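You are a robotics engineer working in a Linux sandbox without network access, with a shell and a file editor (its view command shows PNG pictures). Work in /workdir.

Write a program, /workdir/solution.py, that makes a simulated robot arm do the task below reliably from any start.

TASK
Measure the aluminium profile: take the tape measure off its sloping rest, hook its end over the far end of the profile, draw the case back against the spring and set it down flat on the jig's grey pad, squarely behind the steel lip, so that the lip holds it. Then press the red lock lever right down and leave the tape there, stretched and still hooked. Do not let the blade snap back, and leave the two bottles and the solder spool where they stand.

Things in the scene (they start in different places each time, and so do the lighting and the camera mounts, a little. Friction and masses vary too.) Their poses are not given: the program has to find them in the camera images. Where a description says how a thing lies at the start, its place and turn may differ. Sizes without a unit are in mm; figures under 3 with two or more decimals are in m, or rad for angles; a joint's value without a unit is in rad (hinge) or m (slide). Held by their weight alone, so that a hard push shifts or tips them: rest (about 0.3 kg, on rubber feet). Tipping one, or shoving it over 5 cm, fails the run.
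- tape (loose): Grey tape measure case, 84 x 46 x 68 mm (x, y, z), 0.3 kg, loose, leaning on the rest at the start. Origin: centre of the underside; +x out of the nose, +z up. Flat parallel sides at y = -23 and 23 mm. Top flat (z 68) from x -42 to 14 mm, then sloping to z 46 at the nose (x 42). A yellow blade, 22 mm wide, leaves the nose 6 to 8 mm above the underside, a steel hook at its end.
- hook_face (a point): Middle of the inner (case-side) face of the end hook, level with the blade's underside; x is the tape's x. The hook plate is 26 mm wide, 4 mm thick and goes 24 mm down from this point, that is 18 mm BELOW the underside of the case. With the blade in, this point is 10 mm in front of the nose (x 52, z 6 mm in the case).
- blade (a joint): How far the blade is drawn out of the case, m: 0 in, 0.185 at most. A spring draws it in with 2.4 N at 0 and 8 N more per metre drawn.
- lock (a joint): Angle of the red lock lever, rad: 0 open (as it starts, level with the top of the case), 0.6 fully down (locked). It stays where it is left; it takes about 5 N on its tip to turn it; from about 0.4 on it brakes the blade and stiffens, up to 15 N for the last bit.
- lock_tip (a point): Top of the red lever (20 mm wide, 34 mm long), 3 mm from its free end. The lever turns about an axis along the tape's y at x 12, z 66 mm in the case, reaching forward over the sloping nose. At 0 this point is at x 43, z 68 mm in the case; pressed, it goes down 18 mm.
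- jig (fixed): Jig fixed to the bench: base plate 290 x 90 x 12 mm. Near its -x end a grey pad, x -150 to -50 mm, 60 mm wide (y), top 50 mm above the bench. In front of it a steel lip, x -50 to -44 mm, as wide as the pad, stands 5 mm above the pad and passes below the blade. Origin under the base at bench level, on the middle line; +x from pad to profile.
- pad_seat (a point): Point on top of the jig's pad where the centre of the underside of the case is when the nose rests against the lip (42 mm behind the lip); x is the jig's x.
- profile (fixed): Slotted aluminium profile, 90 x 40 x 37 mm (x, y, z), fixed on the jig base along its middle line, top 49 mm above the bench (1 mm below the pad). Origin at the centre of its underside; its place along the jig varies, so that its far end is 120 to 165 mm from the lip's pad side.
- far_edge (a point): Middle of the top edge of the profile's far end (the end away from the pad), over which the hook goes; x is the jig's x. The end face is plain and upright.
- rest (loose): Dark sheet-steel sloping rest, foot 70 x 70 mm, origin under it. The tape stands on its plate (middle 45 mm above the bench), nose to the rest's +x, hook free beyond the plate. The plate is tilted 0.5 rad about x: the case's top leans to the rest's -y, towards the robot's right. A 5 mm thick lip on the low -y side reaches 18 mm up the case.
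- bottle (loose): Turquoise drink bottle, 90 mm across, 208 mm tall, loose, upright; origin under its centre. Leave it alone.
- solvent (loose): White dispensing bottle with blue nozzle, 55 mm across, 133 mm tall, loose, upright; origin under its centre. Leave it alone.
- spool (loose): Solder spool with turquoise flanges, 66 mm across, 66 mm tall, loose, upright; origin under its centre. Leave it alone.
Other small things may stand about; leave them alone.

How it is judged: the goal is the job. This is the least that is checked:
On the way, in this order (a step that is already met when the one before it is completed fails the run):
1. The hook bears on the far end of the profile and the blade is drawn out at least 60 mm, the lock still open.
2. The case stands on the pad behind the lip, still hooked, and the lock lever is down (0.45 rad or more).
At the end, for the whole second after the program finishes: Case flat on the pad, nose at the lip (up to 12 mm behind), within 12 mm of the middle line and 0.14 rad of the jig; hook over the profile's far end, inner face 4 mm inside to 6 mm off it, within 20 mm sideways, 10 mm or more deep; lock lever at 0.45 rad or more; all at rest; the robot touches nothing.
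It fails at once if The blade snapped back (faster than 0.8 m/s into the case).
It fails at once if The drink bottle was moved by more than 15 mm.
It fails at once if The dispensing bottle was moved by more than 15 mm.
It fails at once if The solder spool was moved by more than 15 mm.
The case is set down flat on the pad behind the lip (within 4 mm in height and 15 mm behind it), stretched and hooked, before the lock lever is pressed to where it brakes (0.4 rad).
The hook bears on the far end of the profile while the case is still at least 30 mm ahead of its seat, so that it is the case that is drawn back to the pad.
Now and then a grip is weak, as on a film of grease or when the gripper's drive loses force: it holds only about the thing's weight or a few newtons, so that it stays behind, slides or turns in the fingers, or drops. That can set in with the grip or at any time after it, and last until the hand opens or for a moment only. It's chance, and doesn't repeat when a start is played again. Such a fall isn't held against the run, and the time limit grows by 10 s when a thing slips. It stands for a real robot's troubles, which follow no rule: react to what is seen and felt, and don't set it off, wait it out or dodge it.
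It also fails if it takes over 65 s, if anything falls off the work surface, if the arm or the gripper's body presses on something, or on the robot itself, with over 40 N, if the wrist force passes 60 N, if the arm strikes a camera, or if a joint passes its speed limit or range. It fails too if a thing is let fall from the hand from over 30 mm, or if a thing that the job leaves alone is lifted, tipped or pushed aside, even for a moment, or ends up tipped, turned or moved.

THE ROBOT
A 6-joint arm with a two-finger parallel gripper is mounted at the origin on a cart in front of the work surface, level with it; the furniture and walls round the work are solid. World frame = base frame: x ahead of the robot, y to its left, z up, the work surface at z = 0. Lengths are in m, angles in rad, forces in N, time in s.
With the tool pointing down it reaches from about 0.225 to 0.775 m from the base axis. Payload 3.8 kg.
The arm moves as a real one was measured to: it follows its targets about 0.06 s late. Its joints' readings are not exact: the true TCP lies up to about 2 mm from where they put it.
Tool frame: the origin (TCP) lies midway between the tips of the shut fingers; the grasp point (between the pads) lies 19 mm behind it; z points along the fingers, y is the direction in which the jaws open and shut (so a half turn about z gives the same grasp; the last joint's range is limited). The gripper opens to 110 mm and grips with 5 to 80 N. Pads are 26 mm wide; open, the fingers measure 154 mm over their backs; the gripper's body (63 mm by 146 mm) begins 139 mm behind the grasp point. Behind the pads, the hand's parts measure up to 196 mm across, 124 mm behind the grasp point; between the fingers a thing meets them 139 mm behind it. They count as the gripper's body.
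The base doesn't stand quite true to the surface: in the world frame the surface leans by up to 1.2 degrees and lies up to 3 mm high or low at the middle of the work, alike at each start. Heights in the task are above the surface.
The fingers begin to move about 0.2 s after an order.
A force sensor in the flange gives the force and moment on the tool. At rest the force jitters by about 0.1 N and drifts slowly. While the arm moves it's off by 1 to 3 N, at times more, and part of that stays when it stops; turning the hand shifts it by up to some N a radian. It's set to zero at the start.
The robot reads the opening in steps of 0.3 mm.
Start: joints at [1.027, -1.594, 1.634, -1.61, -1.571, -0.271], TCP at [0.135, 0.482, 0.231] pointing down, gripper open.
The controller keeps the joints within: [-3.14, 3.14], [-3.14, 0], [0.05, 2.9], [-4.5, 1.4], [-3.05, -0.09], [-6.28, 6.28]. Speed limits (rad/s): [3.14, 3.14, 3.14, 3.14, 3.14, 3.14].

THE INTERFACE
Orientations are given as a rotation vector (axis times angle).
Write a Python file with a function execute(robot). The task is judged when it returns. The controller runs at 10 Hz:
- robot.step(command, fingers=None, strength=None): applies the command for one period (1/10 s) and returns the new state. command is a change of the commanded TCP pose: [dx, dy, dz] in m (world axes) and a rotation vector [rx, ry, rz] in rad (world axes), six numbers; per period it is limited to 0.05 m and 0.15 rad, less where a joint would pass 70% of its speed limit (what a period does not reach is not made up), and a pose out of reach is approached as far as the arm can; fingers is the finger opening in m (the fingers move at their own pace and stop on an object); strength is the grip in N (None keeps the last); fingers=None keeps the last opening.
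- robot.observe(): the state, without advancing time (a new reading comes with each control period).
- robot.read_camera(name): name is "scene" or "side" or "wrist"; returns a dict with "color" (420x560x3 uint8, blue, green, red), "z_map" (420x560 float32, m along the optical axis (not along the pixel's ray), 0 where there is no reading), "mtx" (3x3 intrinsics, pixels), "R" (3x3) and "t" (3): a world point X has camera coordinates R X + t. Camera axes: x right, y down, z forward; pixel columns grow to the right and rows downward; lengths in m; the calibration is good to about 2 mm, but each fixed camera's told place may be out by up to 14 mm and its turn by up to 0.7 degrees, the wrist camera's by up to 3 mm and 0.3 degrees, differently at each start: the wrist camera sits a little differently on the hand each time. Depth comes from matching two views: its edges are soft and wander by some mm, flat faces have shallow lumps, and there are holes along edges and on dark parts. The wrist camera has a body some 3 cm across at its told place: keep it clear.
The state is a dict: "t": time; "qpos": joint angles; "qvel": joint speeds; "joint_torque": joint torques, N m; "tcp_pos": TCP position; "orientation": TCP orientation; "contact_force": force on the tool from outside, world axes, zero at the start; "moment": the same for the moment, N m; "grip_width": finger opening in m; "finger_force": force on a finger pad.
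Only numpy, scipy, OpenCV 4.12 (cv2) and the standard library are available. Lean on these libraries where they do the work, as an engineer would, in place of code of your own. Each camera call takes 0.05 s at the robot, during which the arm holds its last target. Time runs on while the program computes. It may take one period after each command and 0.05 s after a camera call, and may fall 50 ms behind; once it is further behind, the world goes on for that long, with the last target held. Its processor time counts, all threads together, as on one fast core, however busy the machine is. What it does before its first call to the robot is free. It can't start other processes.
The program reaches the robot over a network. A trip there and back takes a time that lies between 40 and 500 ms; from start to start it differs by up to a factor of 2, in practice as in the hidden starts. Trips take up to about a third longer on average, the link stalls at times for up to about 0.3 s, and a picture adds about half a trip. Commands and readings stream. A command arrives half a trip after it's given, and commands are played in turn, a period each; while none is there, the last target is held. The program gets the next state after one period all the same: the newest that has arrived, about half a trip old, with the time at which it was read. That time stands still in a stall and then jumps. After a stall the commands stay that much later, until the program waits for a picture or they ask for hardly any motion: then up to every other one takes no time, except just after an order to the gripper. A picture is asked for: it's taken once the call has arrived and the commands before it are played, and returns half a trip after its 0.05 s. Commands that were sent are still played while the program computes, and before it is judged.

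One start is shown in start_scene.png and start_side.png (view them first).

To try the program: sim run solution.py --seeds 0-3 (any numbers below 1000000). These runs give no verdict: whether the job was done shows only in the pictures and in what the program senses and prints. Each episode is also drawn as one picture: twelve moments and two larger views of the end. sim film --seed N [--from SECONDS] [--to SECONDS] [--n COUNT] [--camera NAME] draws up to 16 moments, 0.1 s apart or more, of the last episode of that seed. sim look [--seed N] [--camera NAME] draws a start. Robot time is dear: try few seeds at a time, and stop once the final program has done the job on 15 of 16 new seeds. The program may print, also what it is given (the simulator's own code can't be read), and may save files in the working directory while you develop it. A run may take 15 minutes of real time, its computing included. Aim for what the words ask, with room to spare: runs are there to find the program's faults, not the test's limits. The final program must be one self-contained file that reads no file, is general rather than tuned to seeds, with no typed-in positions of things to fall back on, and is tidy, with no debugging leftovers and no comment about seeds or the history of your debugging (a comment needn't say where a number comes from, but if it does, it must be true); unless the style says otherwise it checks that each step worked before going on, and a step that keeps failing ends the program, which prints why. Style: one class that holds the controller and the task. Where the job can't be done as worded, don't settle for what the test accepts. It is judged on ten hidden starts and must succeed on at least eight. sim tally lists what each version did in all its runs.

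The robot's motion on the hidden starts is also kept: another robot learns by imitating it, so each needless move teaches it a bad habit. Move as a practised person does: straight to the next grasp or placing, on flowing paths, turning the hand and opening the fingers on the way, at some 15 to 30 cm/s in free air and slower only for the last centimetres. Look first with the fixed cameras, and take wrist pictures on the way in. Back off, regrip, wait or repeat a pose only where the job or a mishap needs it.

View /workdir/start_scene.png

View /workdir/start_side.png

```bash
cd /workdir; ls -la; sim --help; sim run --help; sim look --help; sim film --help; nproc; python3 -V
```

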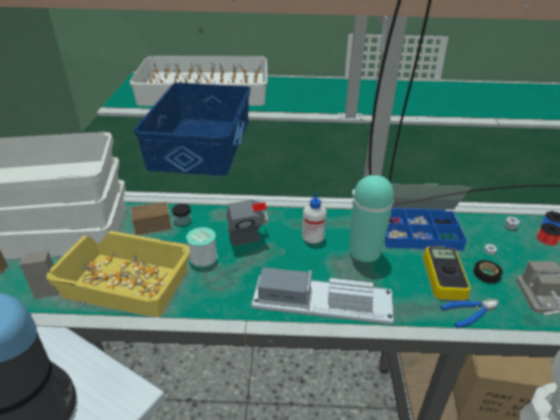

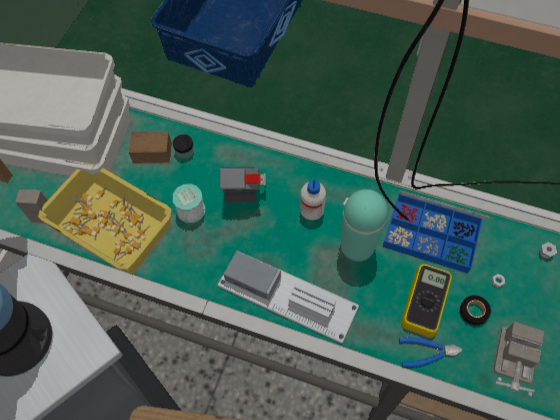

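```text
total 612
drwxr-xr-x  3 agent agent   4096 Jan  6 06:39 .
drwxr-xr-x 23 root  root    4096 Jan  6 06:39 ..
drwxr-xr-x  2 agent agent   4096 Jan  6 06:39 pics
-rw-r--r--  1 agent agent 272900 Jan  1  1970 start_scene.png
-rw-r--r--  1 agent agent 338123 Jan  1  1970 start_side.png
usage: sim [-h] {run,look,film,tally} ...

positional arguments:
  {run,look,film,tally}

options:
  -h, --help            show this help message and exit
usage: sim run [-h] [--seeds SEEDS] [--film] program

positional arguments:
  program

options:
  -h, --help     show this help message and exit
  --seeds SEEDS
  --film
usage: sim look [-h] [--seed SEED] [--camera CAMERA]

options:
  -h, --help       show this help message and exit
  --seed SEED
  --camera CAMERA
usage: sim film [-h] [--seed SEED] [--from START] [--to STOP] [--n N]
                [--camera CAMERA]

options:
  -h, --help       show this help message and exit
  --seed SEED
  --from START
  --to STOP
  --n N
  --camera CAMERA
4
Python 3.13.15
```

```bash
cd /workdir; mkdir -p data; cat > cap.py <<'E'
import numpy as np, pickle, time, os
def execute(robot):
    s=robot.observe(); print(s)
    d={'s':s}
    for n in ('scene','side','wrist'):
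        d[n]=robot.read_camera(n); print(n, robot.observe()['t'])
    i=len(os.listdir('/workdir/data'))
    pickle.dump(d,open(f'/workdir/data/c{i}.pkl','wb'))
    for k in range(5):
        print(robot.step([0]*6)['t'])
E
sim run cap.py --seeds 0-3; ls data pics; sim tally
```

```text
seed 0: ran (2.21 s)
  peaks (forces smoothed over 0.04 s; joint_speed as a share of its limit): {'wrist_N': 0.03, 'joint_speed': 0.0}
  printed:
    {'t': 0.0, 'qpos': array([ 1.026696, -1.594296,  1.6338  , -1.610304, -1.5708  , -0.271308]), 'qvel': array([ 0.00030869, -0.00023129, -0.00084455, -0.00030952, -0.00030876,
            0.00046115]), 'joint_torque': array([ 2.31140543e-01, -2.44122218e+01, -2.44856450e+01, -2.76222188e+00,
           -1.34672447e-02,  3.57874329e-03]), 'tcp_pos': array([0.13470752, 0.48151126, 0.23110148]), 'orientation': array([-1.89874937e+00,  2.50286341e+00, -3.23538200e-06]), 'contact_force': array([0., 0., 0.]), 'moment': array([-5.14734371e-05, -7.24247704e-04,  4.38104968e-04]), 'finger_force': 0.0, 'grip_width': 0.110538}
    scene 0.1
    side 0.2083
    wrist 0.3583
    0.45
    0.5583
    0.6583
    0.7167
    0.85
seed 1: ran (2.24 s)
  peaks (forces smoothed over 0.04 s; joint_speed as a share of its limit): {'wrist_N': 0.03, 'joint_speed': 0.0}
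  printed:
    {'t': 0.0, 'qpos': array([ 1.026696, -1.594296,  1.6338  , -1.610304, -1.5708  , -0.271296]), 'qvel': array([-1.35724957e-04,  8.19946587e-05, -7.49761586e-04, -6.87956803e-05,
            9.27904661e-04,  1.02189787e-03]), 'joint_torque': array([ 2.33086862e-01, -2.44239911e+01, -2.44812028e+01, -2.76088898e+00,
           -3.54923725e-03,  8.34669203e-03]), 'tcp_pos': array([0.13470752, 0.48151126, 0.23110148]), 'orientation': array([-1.89873435e+00,  2.50287481e+00, -3.23533706e-06]), 'contact_force': array([0., 0., 0.]), 'moment': array([0.00839444, 0.00559597, 0.00316312]), 'finger_force': 0.0, 'grip_width': 0.110538}
    scene 0.1
    side 0.25
    wrist 0.3833
    0.475
    0.5833
    0.6833
    0.7833
    0.8833
seed 2: ran (2.3 s)
  peaks (forces smoothed over 0.04 s; joint_speed as a share of its limit): {'wrist_N': 0.03, 'joint_speed': 0.0}
  printed:
    {'t': 0.0, 'qpos': array([ 1.026708, -1.594296,  1.6338  , -1.610304, -1.5708  , -0.271296]), 'qvel': array([-2.15866555e-04, -3.19248015e-04,  2.07701897e-04,  1.89823257e-04,
            6.16507807e-04, -1.13976416e-05]), 'joint_torque': array([ 2.31172786e-01, -2.44319027e+01, -2.44859957e+01, -2.76240080e+00,
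           -1.26528432e-02, -6.47655738e-03]), 'tcp_pos': array([0.13470174, 0.48151287, 0.23110148]), 'orientation': array([-1.89874937e+00,  2.50286341e+00, -3.23529211e-06]), 'contact_force': array([0., 0., 0.]), 'moment': array([-0.00012886,  0.00121953,  0.00091964]), 'finger_force': 0.0, 'grip_width': 0.110538}
    scene 0.2167
    side 0.3333
    wrist 0.4417
    0.55
    0.65
    0.7417
    0.85
    0.95
seed 3: ran (2.27 s)
  peaks (forces smoothed over 0.04 s; joint_speed as a share of its limit): {'wrist_N': 0.03, 'joint_speed': 0.0}
  printed:
    {'t': 0.0, 'qpos': array([ 1.026696, -1.594296,  1.6338  , -1.610304, -1.5708  , -0.271296]), 'qvel': array([-0.0003217 ,  0.0002898 , -0.00013064,  0.00031775,  0.00010015,
            0.00013952]), 'joint_torque': array([ 2.23660788e-01, -2.44451948e+01, -2.44880177e+01, -2.75233144e+00,
           -8.41751159e-03, -1.29847390e-03]), 'tcp_pos': array([0.13470752, 0.48151126, 0.23110148]), 'orientation': array([-1.89873435e+00,  2.50287481e+00, -3.23533706e-06]), 'contact_force': array([0., 0., 0.]), 'moment': array([-0.00660848,  0.00103507,  0.00503781]), 'finger_force': 0.0, 'grip_width': 0.110538}
    scene 0.1083
    side 0.2583
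    wrist 0.3917
    0.4917
    0.5917
    0.7
    0.8
    0.8917
seed 0 drawn, picture: /workdir/pics/film_4_0.png
seed 1 drawn, picture: /workdir/pics/film_4_1.png
seed 2 drawn, picture: /workdir/pics/film_4_2.png
seed 3 drawn, picture: /workdir/pics/film_4_3.png
4 run
data:
c0.pkl
c1.pkl
c2.pkl
c3.pkl

pics:
film_4_0.png
film_4_1.png
film_4_2.png
film_4_3.png
version 1, cap.py: 4 runs, on seeds 0-3; peak wrist force 0 N, highest fall 0 mm, largest shift of a thing to be left alone 0 mm
The program as it stands hasn't run.
```

```bash
cd /workdir; cat > v.py <<'E'
import pickle,numpy as np,cv2
np.set_printoptions(precision=4,suppress=True)
rows=[]
for i in range(4):
    d=pickle.load(open(f'data/c{i}.pkl','rb'))
    rows.append(np.hstack([d[n]['color'] for n in('scene','side','wrist')]))
    for n in('scene','side','wrist'):
        c=d[n]; print(i,n,-c['R'].T@c['t'],c['R'][2],c['mtx'][0],c['mtx'][1], list(c.keys()))
cv2.imwrite('pics/a.png',np.vstack(rows))
from scipy.spatial.transform import Rotation as Ro
s=d['s'];R=Ro.from_rotvec(s['orientation']).as_matrix();c=d['wrist']
print(R);print(R.T@(-c['R'].T@c['t']-s['tcp_pos']));print(R.T@c['R'].T)
E
python3 v.py
```

View /workdir/pics/a.png

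View /workdir/pics/film_4_0.png

```text
0 scene [-0.1398 -0.5964  0.6737] [ 0.6954  0.4282 -0.5771] [451.8306   0.     283.2307] [  0.     451.8306 217.1959] ['color', 'z_map', 'mtx', 'R', 't']
0 side [ 0.2053 -0.6598  1.2455] [ 0.305   0.4039 -0.8624] [616.6264   0.     278.403 ] [  0.     616.6264 206.0823] ['color', 'z_map', 'mtx', 'R', 't']
0 wrist [0.1488 0.5591 0.4522] [-0.0638 -0.2287 -0.9714] [415.6531   0.     272.4231] [  0.     415.6531 215.7208] ['color', 'z_map', 'mtx', 'R', 't']
1 scene [-0.1326 -0.6025  0.673 ] [ 0.6938  0.4305 -0.5774] [451.8306   0.     283.2307] [  0.     451.8306 217.1959] ['color', 'z_map', 'mtx', 'R', 't']
1 side [ 0.1803 -0.6635  1.2246] [ 0.2989  0.3869 -0.8723] [616.6264   0.     278.403 ] [  0.     616.6264 206.0823] ['color', 'z_map', 'mtx', 'R', 't']
1 wrist [0.1488 0.5591 0.4522] [-0.0638 -0.2287 -0.9714] [415.6531   0.     272.4231] [  0.     415.6531 215.7208] ['color', 'z_map', 'mtx', 'R', 't']
2 scene [-0.1129 -0.5817  0.6685] [ 0.6998  0.4324 -0.5686] [451.8306   0.     283.2307] [  0.     451.8306 217.1959] ['color', 'z_map', 'mtx', 'R', 't']
2 side [ 0.1979 -0.6598  1.249 ] [ 0.2851  0.3646 -0.8864] [616.6264   0.     278.403 ] [  0.     616.6264 206.0823] ['color', 'z_map', 'mtx', 'R', 't']
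2 wrist [0.1488 0.5591 0.4522] [-0.0638 -0.2287 -0.9714] [415.6531   0.     272.4231] [  0.     415.6531 215.7208] ['color', 'z_map', 'mtx', 'R', 't']
3 scene [-0.1277 -0.583   0.6789] [ 0.6904  0.4417 -0.5729] [451.8306   0.     283.2307] [  0.     451.8306 217.1959] ['color', 'z_map', 'mtx', 'R', 't']
3 side [ 0.1796 -0.6587  1.2435] [ 0.311   0.3838 -0.8695] [616.6264   0.     278.403 ] [  0.     616.6264 206.0823] ['color', 'z_map', 'mtx', 'R', 't']
3 wrist [0.1488 0.5591 0.4522] [-0.0638 -0.2287 -0.9714] [415.6531   0.     272.4231] [  0.     415.6531 215.7208] ['color', 'z_map', 'mtx', 'R', 't']
[[-0.2694 -0.963   0.    ]
 [-0.963   0.2694  0.    ]
 [-0.     -0.     -1.    ]]
[-0.0785  0.0073 -0.2211]
[[-0.0012  0.9714  0.2374]
 [-1.     -0.0012 -0.0001]
 [ 0.0001 -0.2374  0.9714]]
```

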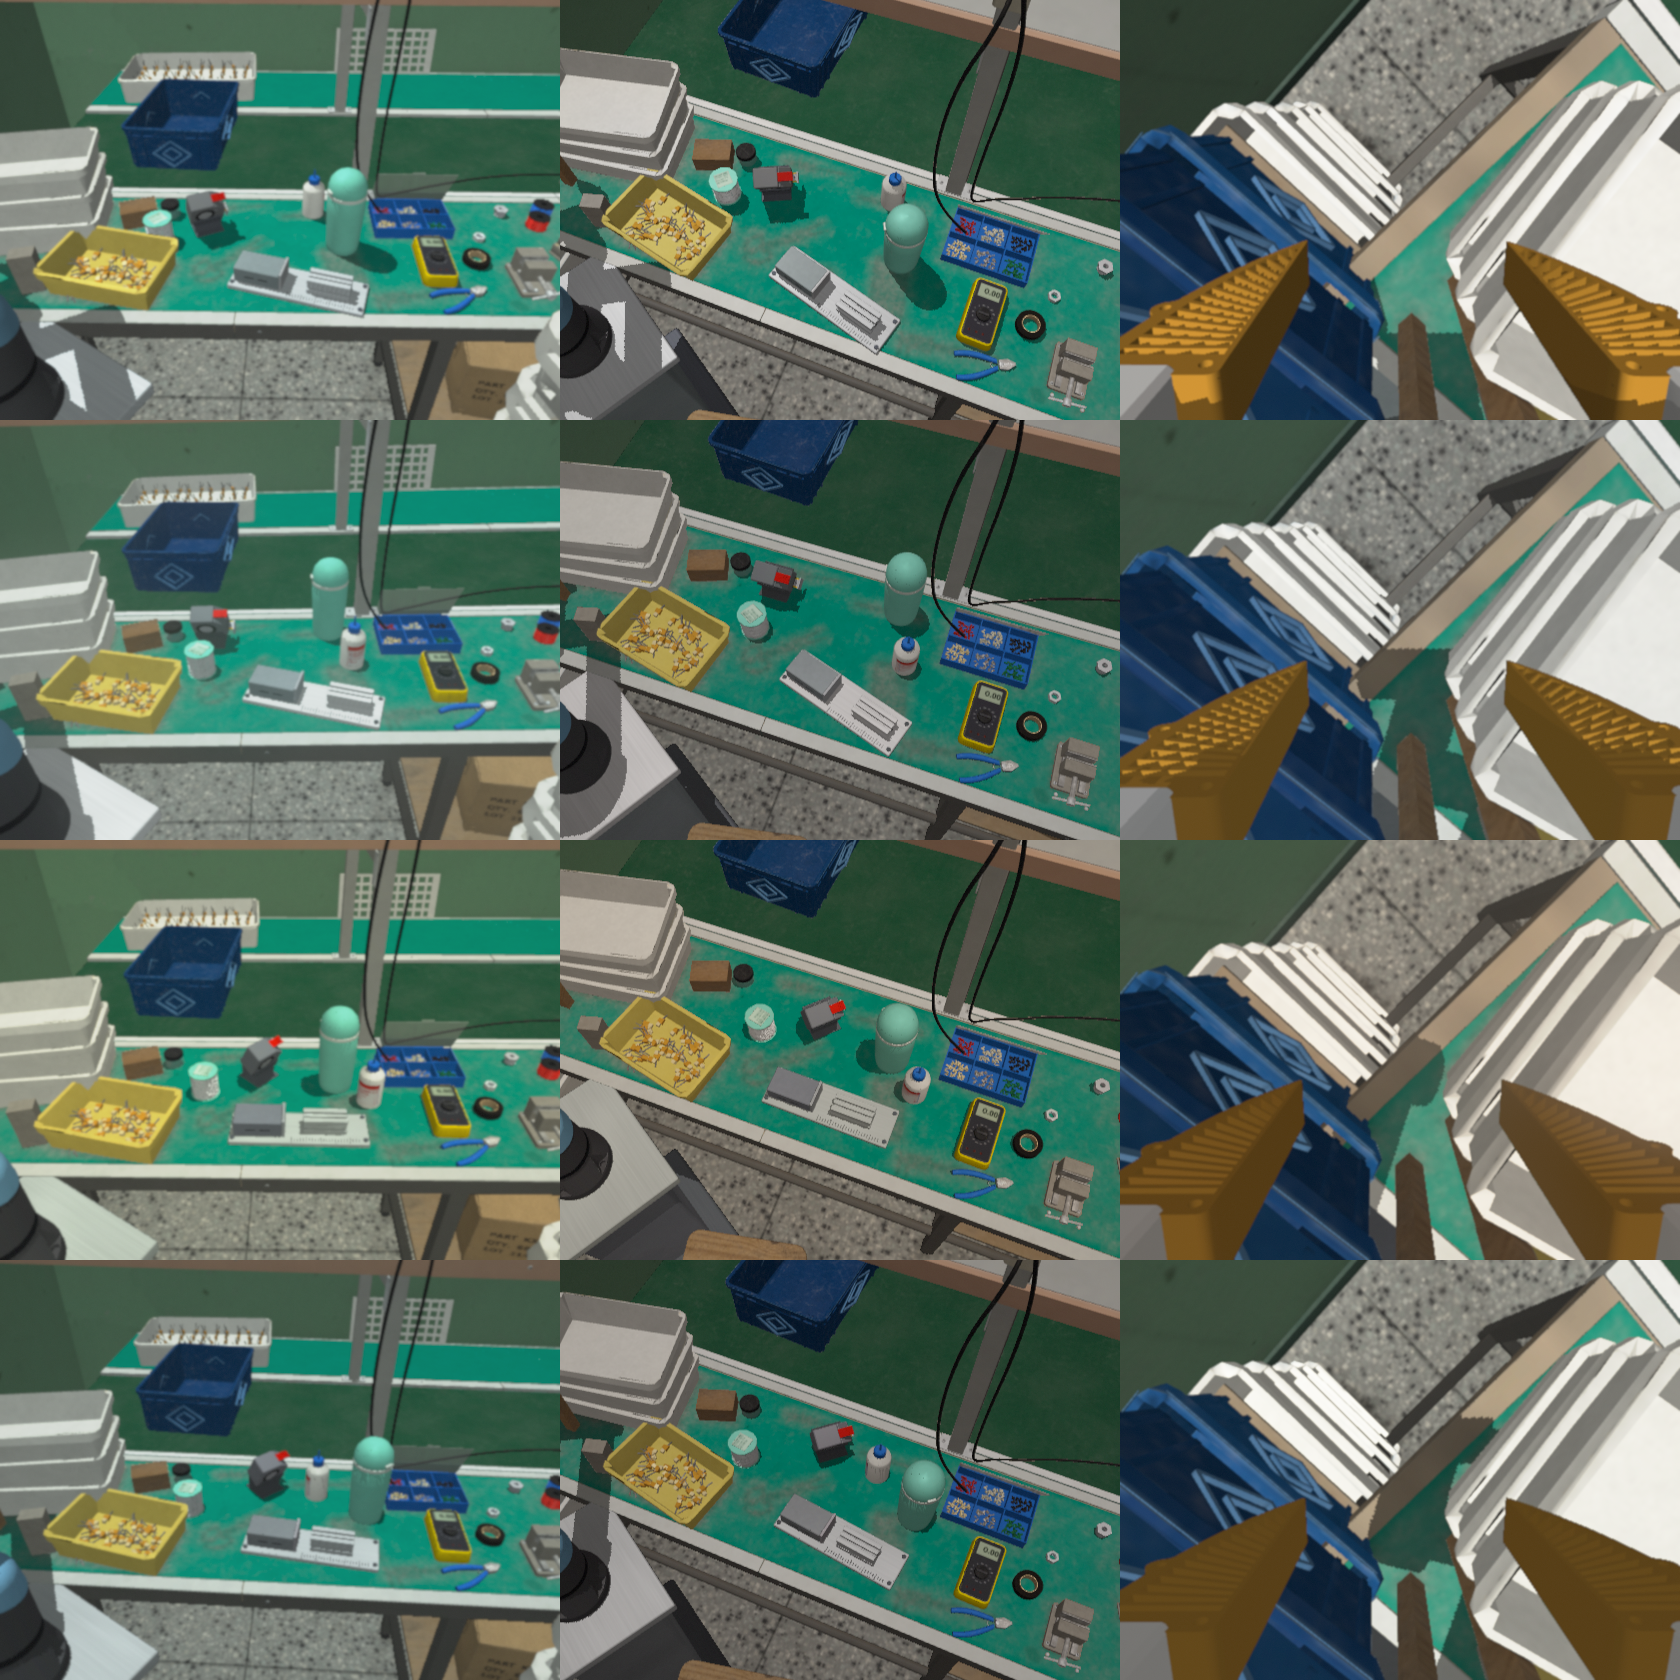

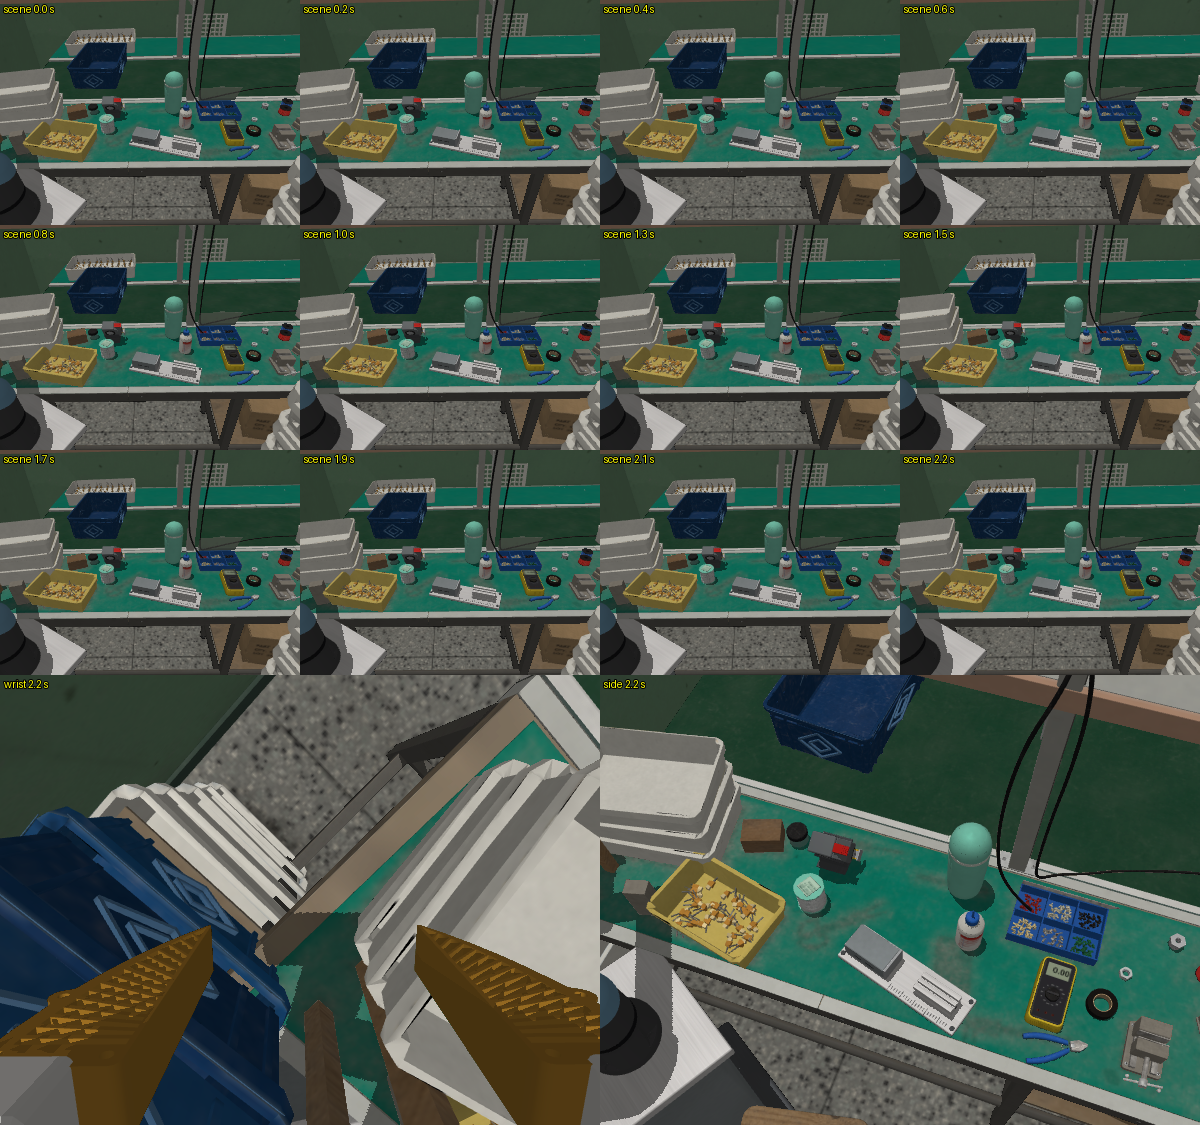

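```bash
cd /workdir; cat > u.py <<'E'
import pickle,numpy as np,cv2
np.set_printoptions(precision=4,suppress=True,linewidth=200)
def cloud(c):
    z=c['z_map'];K=c['mtx'];v,u=np.mgrid[:420,:560]
    P=np.stack([(u-K[0,2])/K[0,0]*z,(v-K[1,2])/K[1,1]*z,z],-1)
    return (P-c['t'])@c['R'], z>0
def top(c,x0=-0.1,x1=0.9,y0=-0.6,y1=0.7,res=0.002,zmax=0.25,dil=2):
    P,ok=cloud(c);p=P[ok];col=c['color'][ok];m=(p[:,2]<0.6)&(p[:,2]>-0.05);p=p[m];col=col[m]
    o=np.argsort(p[:,2]);p=p[o];col=col[o]
    H=int((x1-x0)/res);W=int((y1-y0)/res)
    r=((x1-p[:,0])/res).astype(int);q=((y1-p[:,1])/res).astype(int);m=(r>=0)&(r<H-dil)&(q>=0)&(q<W-dil)
    im=np.zeros((H,W,3),np.uint8);h=np.zeros((H,W),np.uint8)
    for a in range(dil):
      for b in range(dil):
        im[r[m]+a,q[m]+b]=col[m];h[r[m]+a,q[m]+b]=np.clip((p[m,2]+0.02)/zmax*255,1,255)
    hh=cv2.applyColorMap(h,cv2.COLORMAP_TURBO);hh[h==0]=0
    for I in(im,hh):
      for x in np.arange(np.ceil(x0*10),x1*10)/10: cv2.putText(I,f'{x:.1f}',(0,int((x1-x)/res)),0,.4,(255,255,255))
      for y in np.arange(np.ceil(y0*10),y1*10)/10: cv2.putText(I,f'|{y:.1f}',(int((y1-y)/res),12),0,.4,(255,255,255))
    return np.hstack([im,hh])
E
python3 -c "
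from u import *
d=pickle.load(open('data/c0.pkl','rb'))
cv2.imwrite('pics/a.png',np.vstack([top(d[n],res=0.0016) for n in('side','scene')]))"
```

View /workdir/pics/a.png

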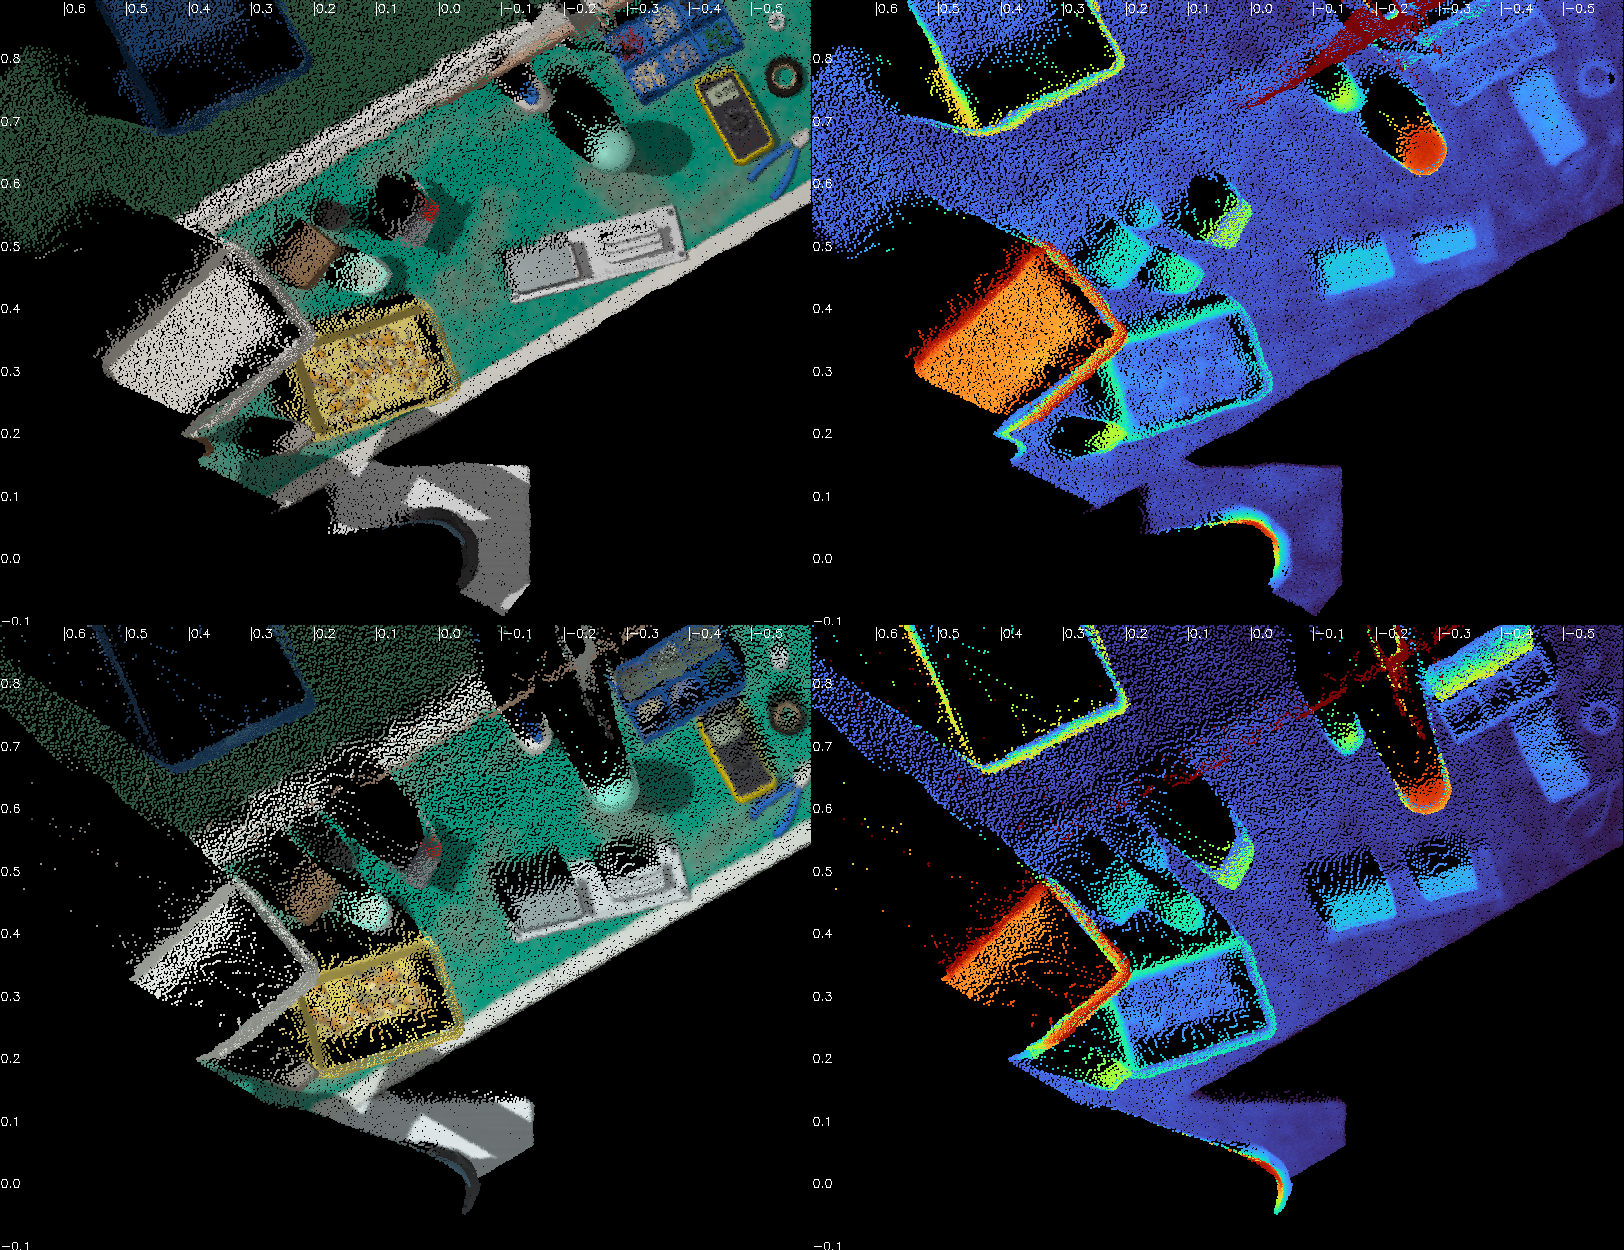

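```bash
cd /workdir; for i in $(seq 4 23); do sim look --seed $i --camera side; done | tail -3; ls pics
```

```text
picture: /workdir/pics/look_18.png
picture: /workdir/pics/look_19.png
picture: /workdir/pics/look_20.png
a.png
film_4_0.png
film_4_1.png
film_4_2.png
film_4_3.png
look_1.png
look_10.png
look_11.png
look_12.png
look_13.png
look_14.png
look_15.png
look_16.png
look_17.png
look_18.png
look_19.png
look_2.png
look_20.png
look_3.png
look_4.png
look_5.png
look_6.png
look_7.png
look_8.png
look_9.png
```

```bash
cd /workdir; python3 -c "
import cv2,numpy as np
I=[cv2.imread(f'pics/look_{i}.png') for i in range(1,21)];print(I[0].shape)
h,w=I[0].shape[:2]
I=[cv2.resize(a[int(h*.25):int(h*.9),int(w*.2):int(w*.8)],(400,325)) for a in I]
for i,a in enumerate(I): cv2.putText(a,str(i+4),(5,20),0,.7,(0,255,255),2)
cv2.imwrite('pics/a.png',np.vstack([np.hstack(I[k:k+4]) for k in range(0,20,4)]))"
```

View /workdir/pics/a.png

```text
(420, 560, 3)
```

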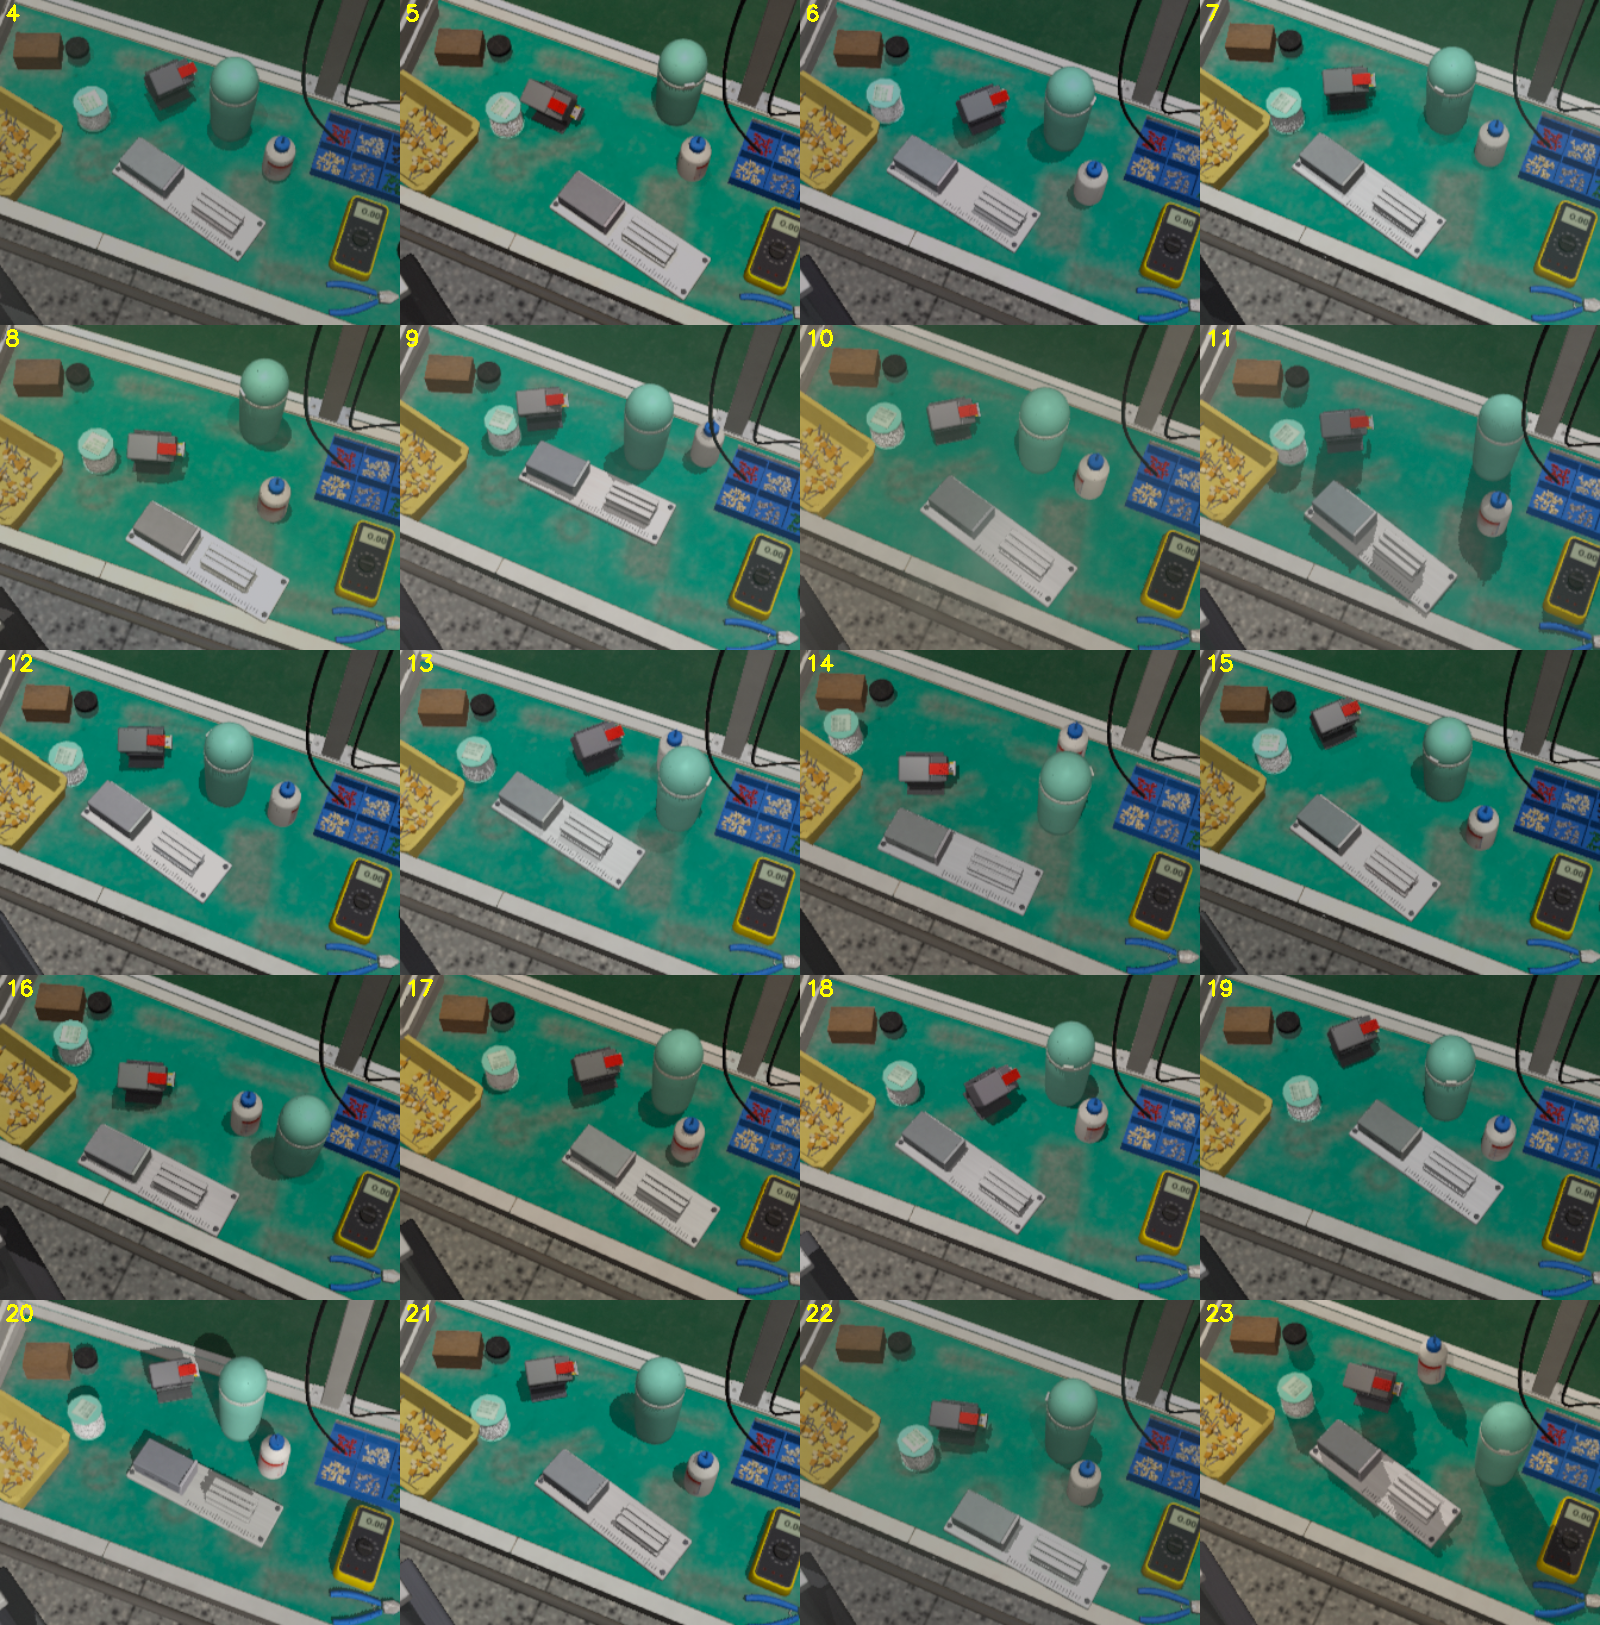

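```bash
cd /workdir; cat > p1.py <<'E'
from u import *
from scipy import ndimage as ndi
from scipy.spatial.transform import Rotation as Ro
def coarse(c):
    P,ok=cloud(c);hsv=cv2.cvtColor(c['color'],cv2.COLOR_BGR2HSV).astype(int)
    H,S,V=hsv[...,0],hsv[...,1],hsv[...,2]
    r=np.hypot(P[...,0],P[...,1]);reach=ok&(r>.25)&(r<.85)&(P[...,0]>.2)
    g=reach&(H>65)&(H<95)&(S>110)&(abs(P[...,2])<.045)
    q=P[g][::5];A=np.c_[q[:,:2],np.ones(len(q))];k=np.ones(len(q),bool)
    for tol in(.012,.006,.004):
        w=np.linalg.lstsq(A[k],q[k,2],rcond=None)[0];k=abs(A@w-q[:,2])<tol
    h=P[...,2]-P[...,:2]@w[:2]-w[2]
    red=reach&((H<8)|(H>172))&(S>150)&(V>60)&(h>.075)&(h<.14)
    L,n=ndi.label(red);cnt=np.bincount(L.ravel());cnt[0]=0
    lev=P[L==cnt.argmax()].mean(0)
    top=ok&(np.linalg.norm(P-lev,axis=2)<.085)&(h>.08)&(S<70)
    cen=P[top].mean(0);yaw=np.arctan2(*(lev-cen)[1::-1])
    m=reach&(h>.035)&(h<.062)&(S<70)
    L,n=ndi.label(ndi.binary_opening(m));out=[]
    for i in range(1,n+1):
        q=P[L==i]
        if len(q)>150:
            (cx,cy),sz,a=cv2.minAreaRect(q[:,:2].astype('f4'));out.append((len(q),np.array([cx,cy,*sorted(sz),h[L==i].mean()])))
    return w,cnt.max(),lev,cen,yaw,out
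if __name__=='__main__':
  for i in range(4):
    d=pickle.load(open(f'data/c{i}.pkl','rb'))
    for n in ('side','scene'):
        o=coarse(d[n]);print(i,n,*o[:5]);[print('    ',x) for x in o[5]]
E
python3 p1.py
```

```text
0 side [0.0004 0.0148 0.0015] 129 [0.5632 0.0117 0.1025] [0.5325 0.0325 0.1006] -0.5936040800656867
     (178, array([0.5543, 0.1653, 0.0358, 0.0439, 0.0411]))
     (162, array([ 0.7334, -0.1599,  0.0319,  0.0546,  0.0494]))
     (1299, array([ 0.4742, -0.1697,  0.0666,  0.1117,  0.0448]))
     (637, array([ 0.5082, -0.3147,  0.039 ,  0.0896,  0.0405]))
0 scene [-0.0066  0.0177  0.0025] 57 [0.5409 0.0068 0.1011] [0.5081 0.0247 0.0981] -0.49787692825866026
     (165, array([ 0.7138, -0.1613,  0.0323,  0.0513,  0.0483]))
     (185, array([0.5225, 0.0283, 0.038 , 0.0815, 0.049 ]))
     (180, array([0.4243, 0.093 , 0.056 , 0.0577, 0.0502]))
     (540, array([0.239 , 0.3016, 0.0438, 0.1434, 0.048 ]))
     (1049, array([ 0.4556, -0.1744,  0.0717,  0.1094,  0.0456]))
     (632, array([ 0.4923, -0.3151,  0.051 ,  0.088 ,  0.0427]))
1 side [-0.018   0.0114  0.0001] 131 [0.553  0.0129 0.0942] [0.539  0.0402 0.0917] -1.0952905992122615
     (178, array([0.5311, 0.151 , 0.0367, 0.0427, 0.0414]))
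     (151, array([ 0.4461, -0.0166,  0.0151,  0.058 ,  0.0488]))
     (1296, array([ 0.4721, -0.1869,  0.0659,  0.1142,  0.0458]))
     (724, array([ 0.5092, -0.3378,  0.0436,  0.0852,  0.0416]))
1 scene [-0.0058  0.0259  0.0149] 82 [ 0.5572 -0.0029  0.1143] [0.5379 0.0242 0.1086] -0.9526721694041262
     (206, array([0.5461, 0.026 , 0.0314, 0.0886, 0.0484]))
     (162, array([ 0.6436, -0.3034,  0.038 ,  0.0512,  0.0461]))
     (212, array([ 0.448 , -0.0202,  0.0285,  0.0585,  0.0478]))
     (546, array([0.2448, 0.2853, 0.038 , 0.1506, 0.0472]))
     (1062, array([ 0.4809, -0.1975,  0.0736,  0.1089,  0.0459]))
     (687, array([ 0.5159, -0.3517,  0.0523,  0.0909,  0.0432]))
2 side [-0.0165  0.0057  0.0017] 114 [ 0.627  -0.1065  0.0918] [ 0.591  -0.0967  0.0931] -0.26388905931415446
     (190, array([0.5437, 0.1369, 0.0377, 0.0429, 0.0421]))
     (1157, array([ 0.4525, -0.1754,  0.0649,  0.1032,  0.0451]))
     (636, array([ 0.5202, -0.2928,  0.0441,  0.0849,  0.0408]))
2 scene [-0.0013  0.0149 -0.0015] 44 [ 0.6352 -0.0979  0.0944] [ 0.5847 -0.0899  0.0948] -0.15627248637098742
     (153, array([0.5465, 0.1478, 0.0431, 0.0473, 0.0414]))
     (171, array([ 0.5963, -0.0835,  0.0354,  0.0836,  0.0498]))
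     (228, array([ 0.4886, -0.0016,  0.0344,  0.0591,  0.0475]))
     (558, array([0.2593, 0.2974, 0.0221, 0.1458, 0.048 ]))
     (189, array([ 0.649 , -0.3368,  0.0364,  0.0526,  0.046 ]))
     (1153, array([ 0.4609, -0.1666,  0.0763,  0.1092,  0.0464]))
     (612, array([ 0.528 , -0.2857,  0.0529,  0.0858,  0.0435]))
3 side [-0.0066 -0.0044 -0.0013] 122 [ 0.655  -0.0915  0.0963] [ 0.6268 -0.0858  0.0935] -0.2001150978063731
     (199, array([0.5454, 0.1441, 0.037 , 0.0459, 0.0409]))
     (227, array([0.2572, 0.3066, 0.0126, 0.1843, 0.0484]))
     (1226, array([ 0.4834, -0.1851,  0.0658,  0.1087,  0.0463]))
     (686, array([ 0.5327, -0.2985,  0.0435,  0.0902,  0.0414]))
3 scene [-0.0038  0.0036 -0.0019] 53 [ 0.651  -0.077   0.0946] [ 0.6044 -0.0747  0.0927] -0.04964925928539687
     (179, array([ 0.6172, -0.0597,  0.0511,  0.0839,  0.0487]))
     (177, array([ 0.6589, -0.175 ,  0.0292,  0.0517,  0.0483]))
     (155, array([0.444 , 0.0354, 0.0453, 0.0511, 0.049 ]))
     (573, array([0.2394, 0.3007, 0.0366, 0.1575, 0.0475]))
     (1053, array([ 0.4767, -0.1731,  0.0746,  0.1072,  0.0459]))
     (644, array([ 0.5267, -0.2891,  0.0531,  0.0862,  0.0437]))
```

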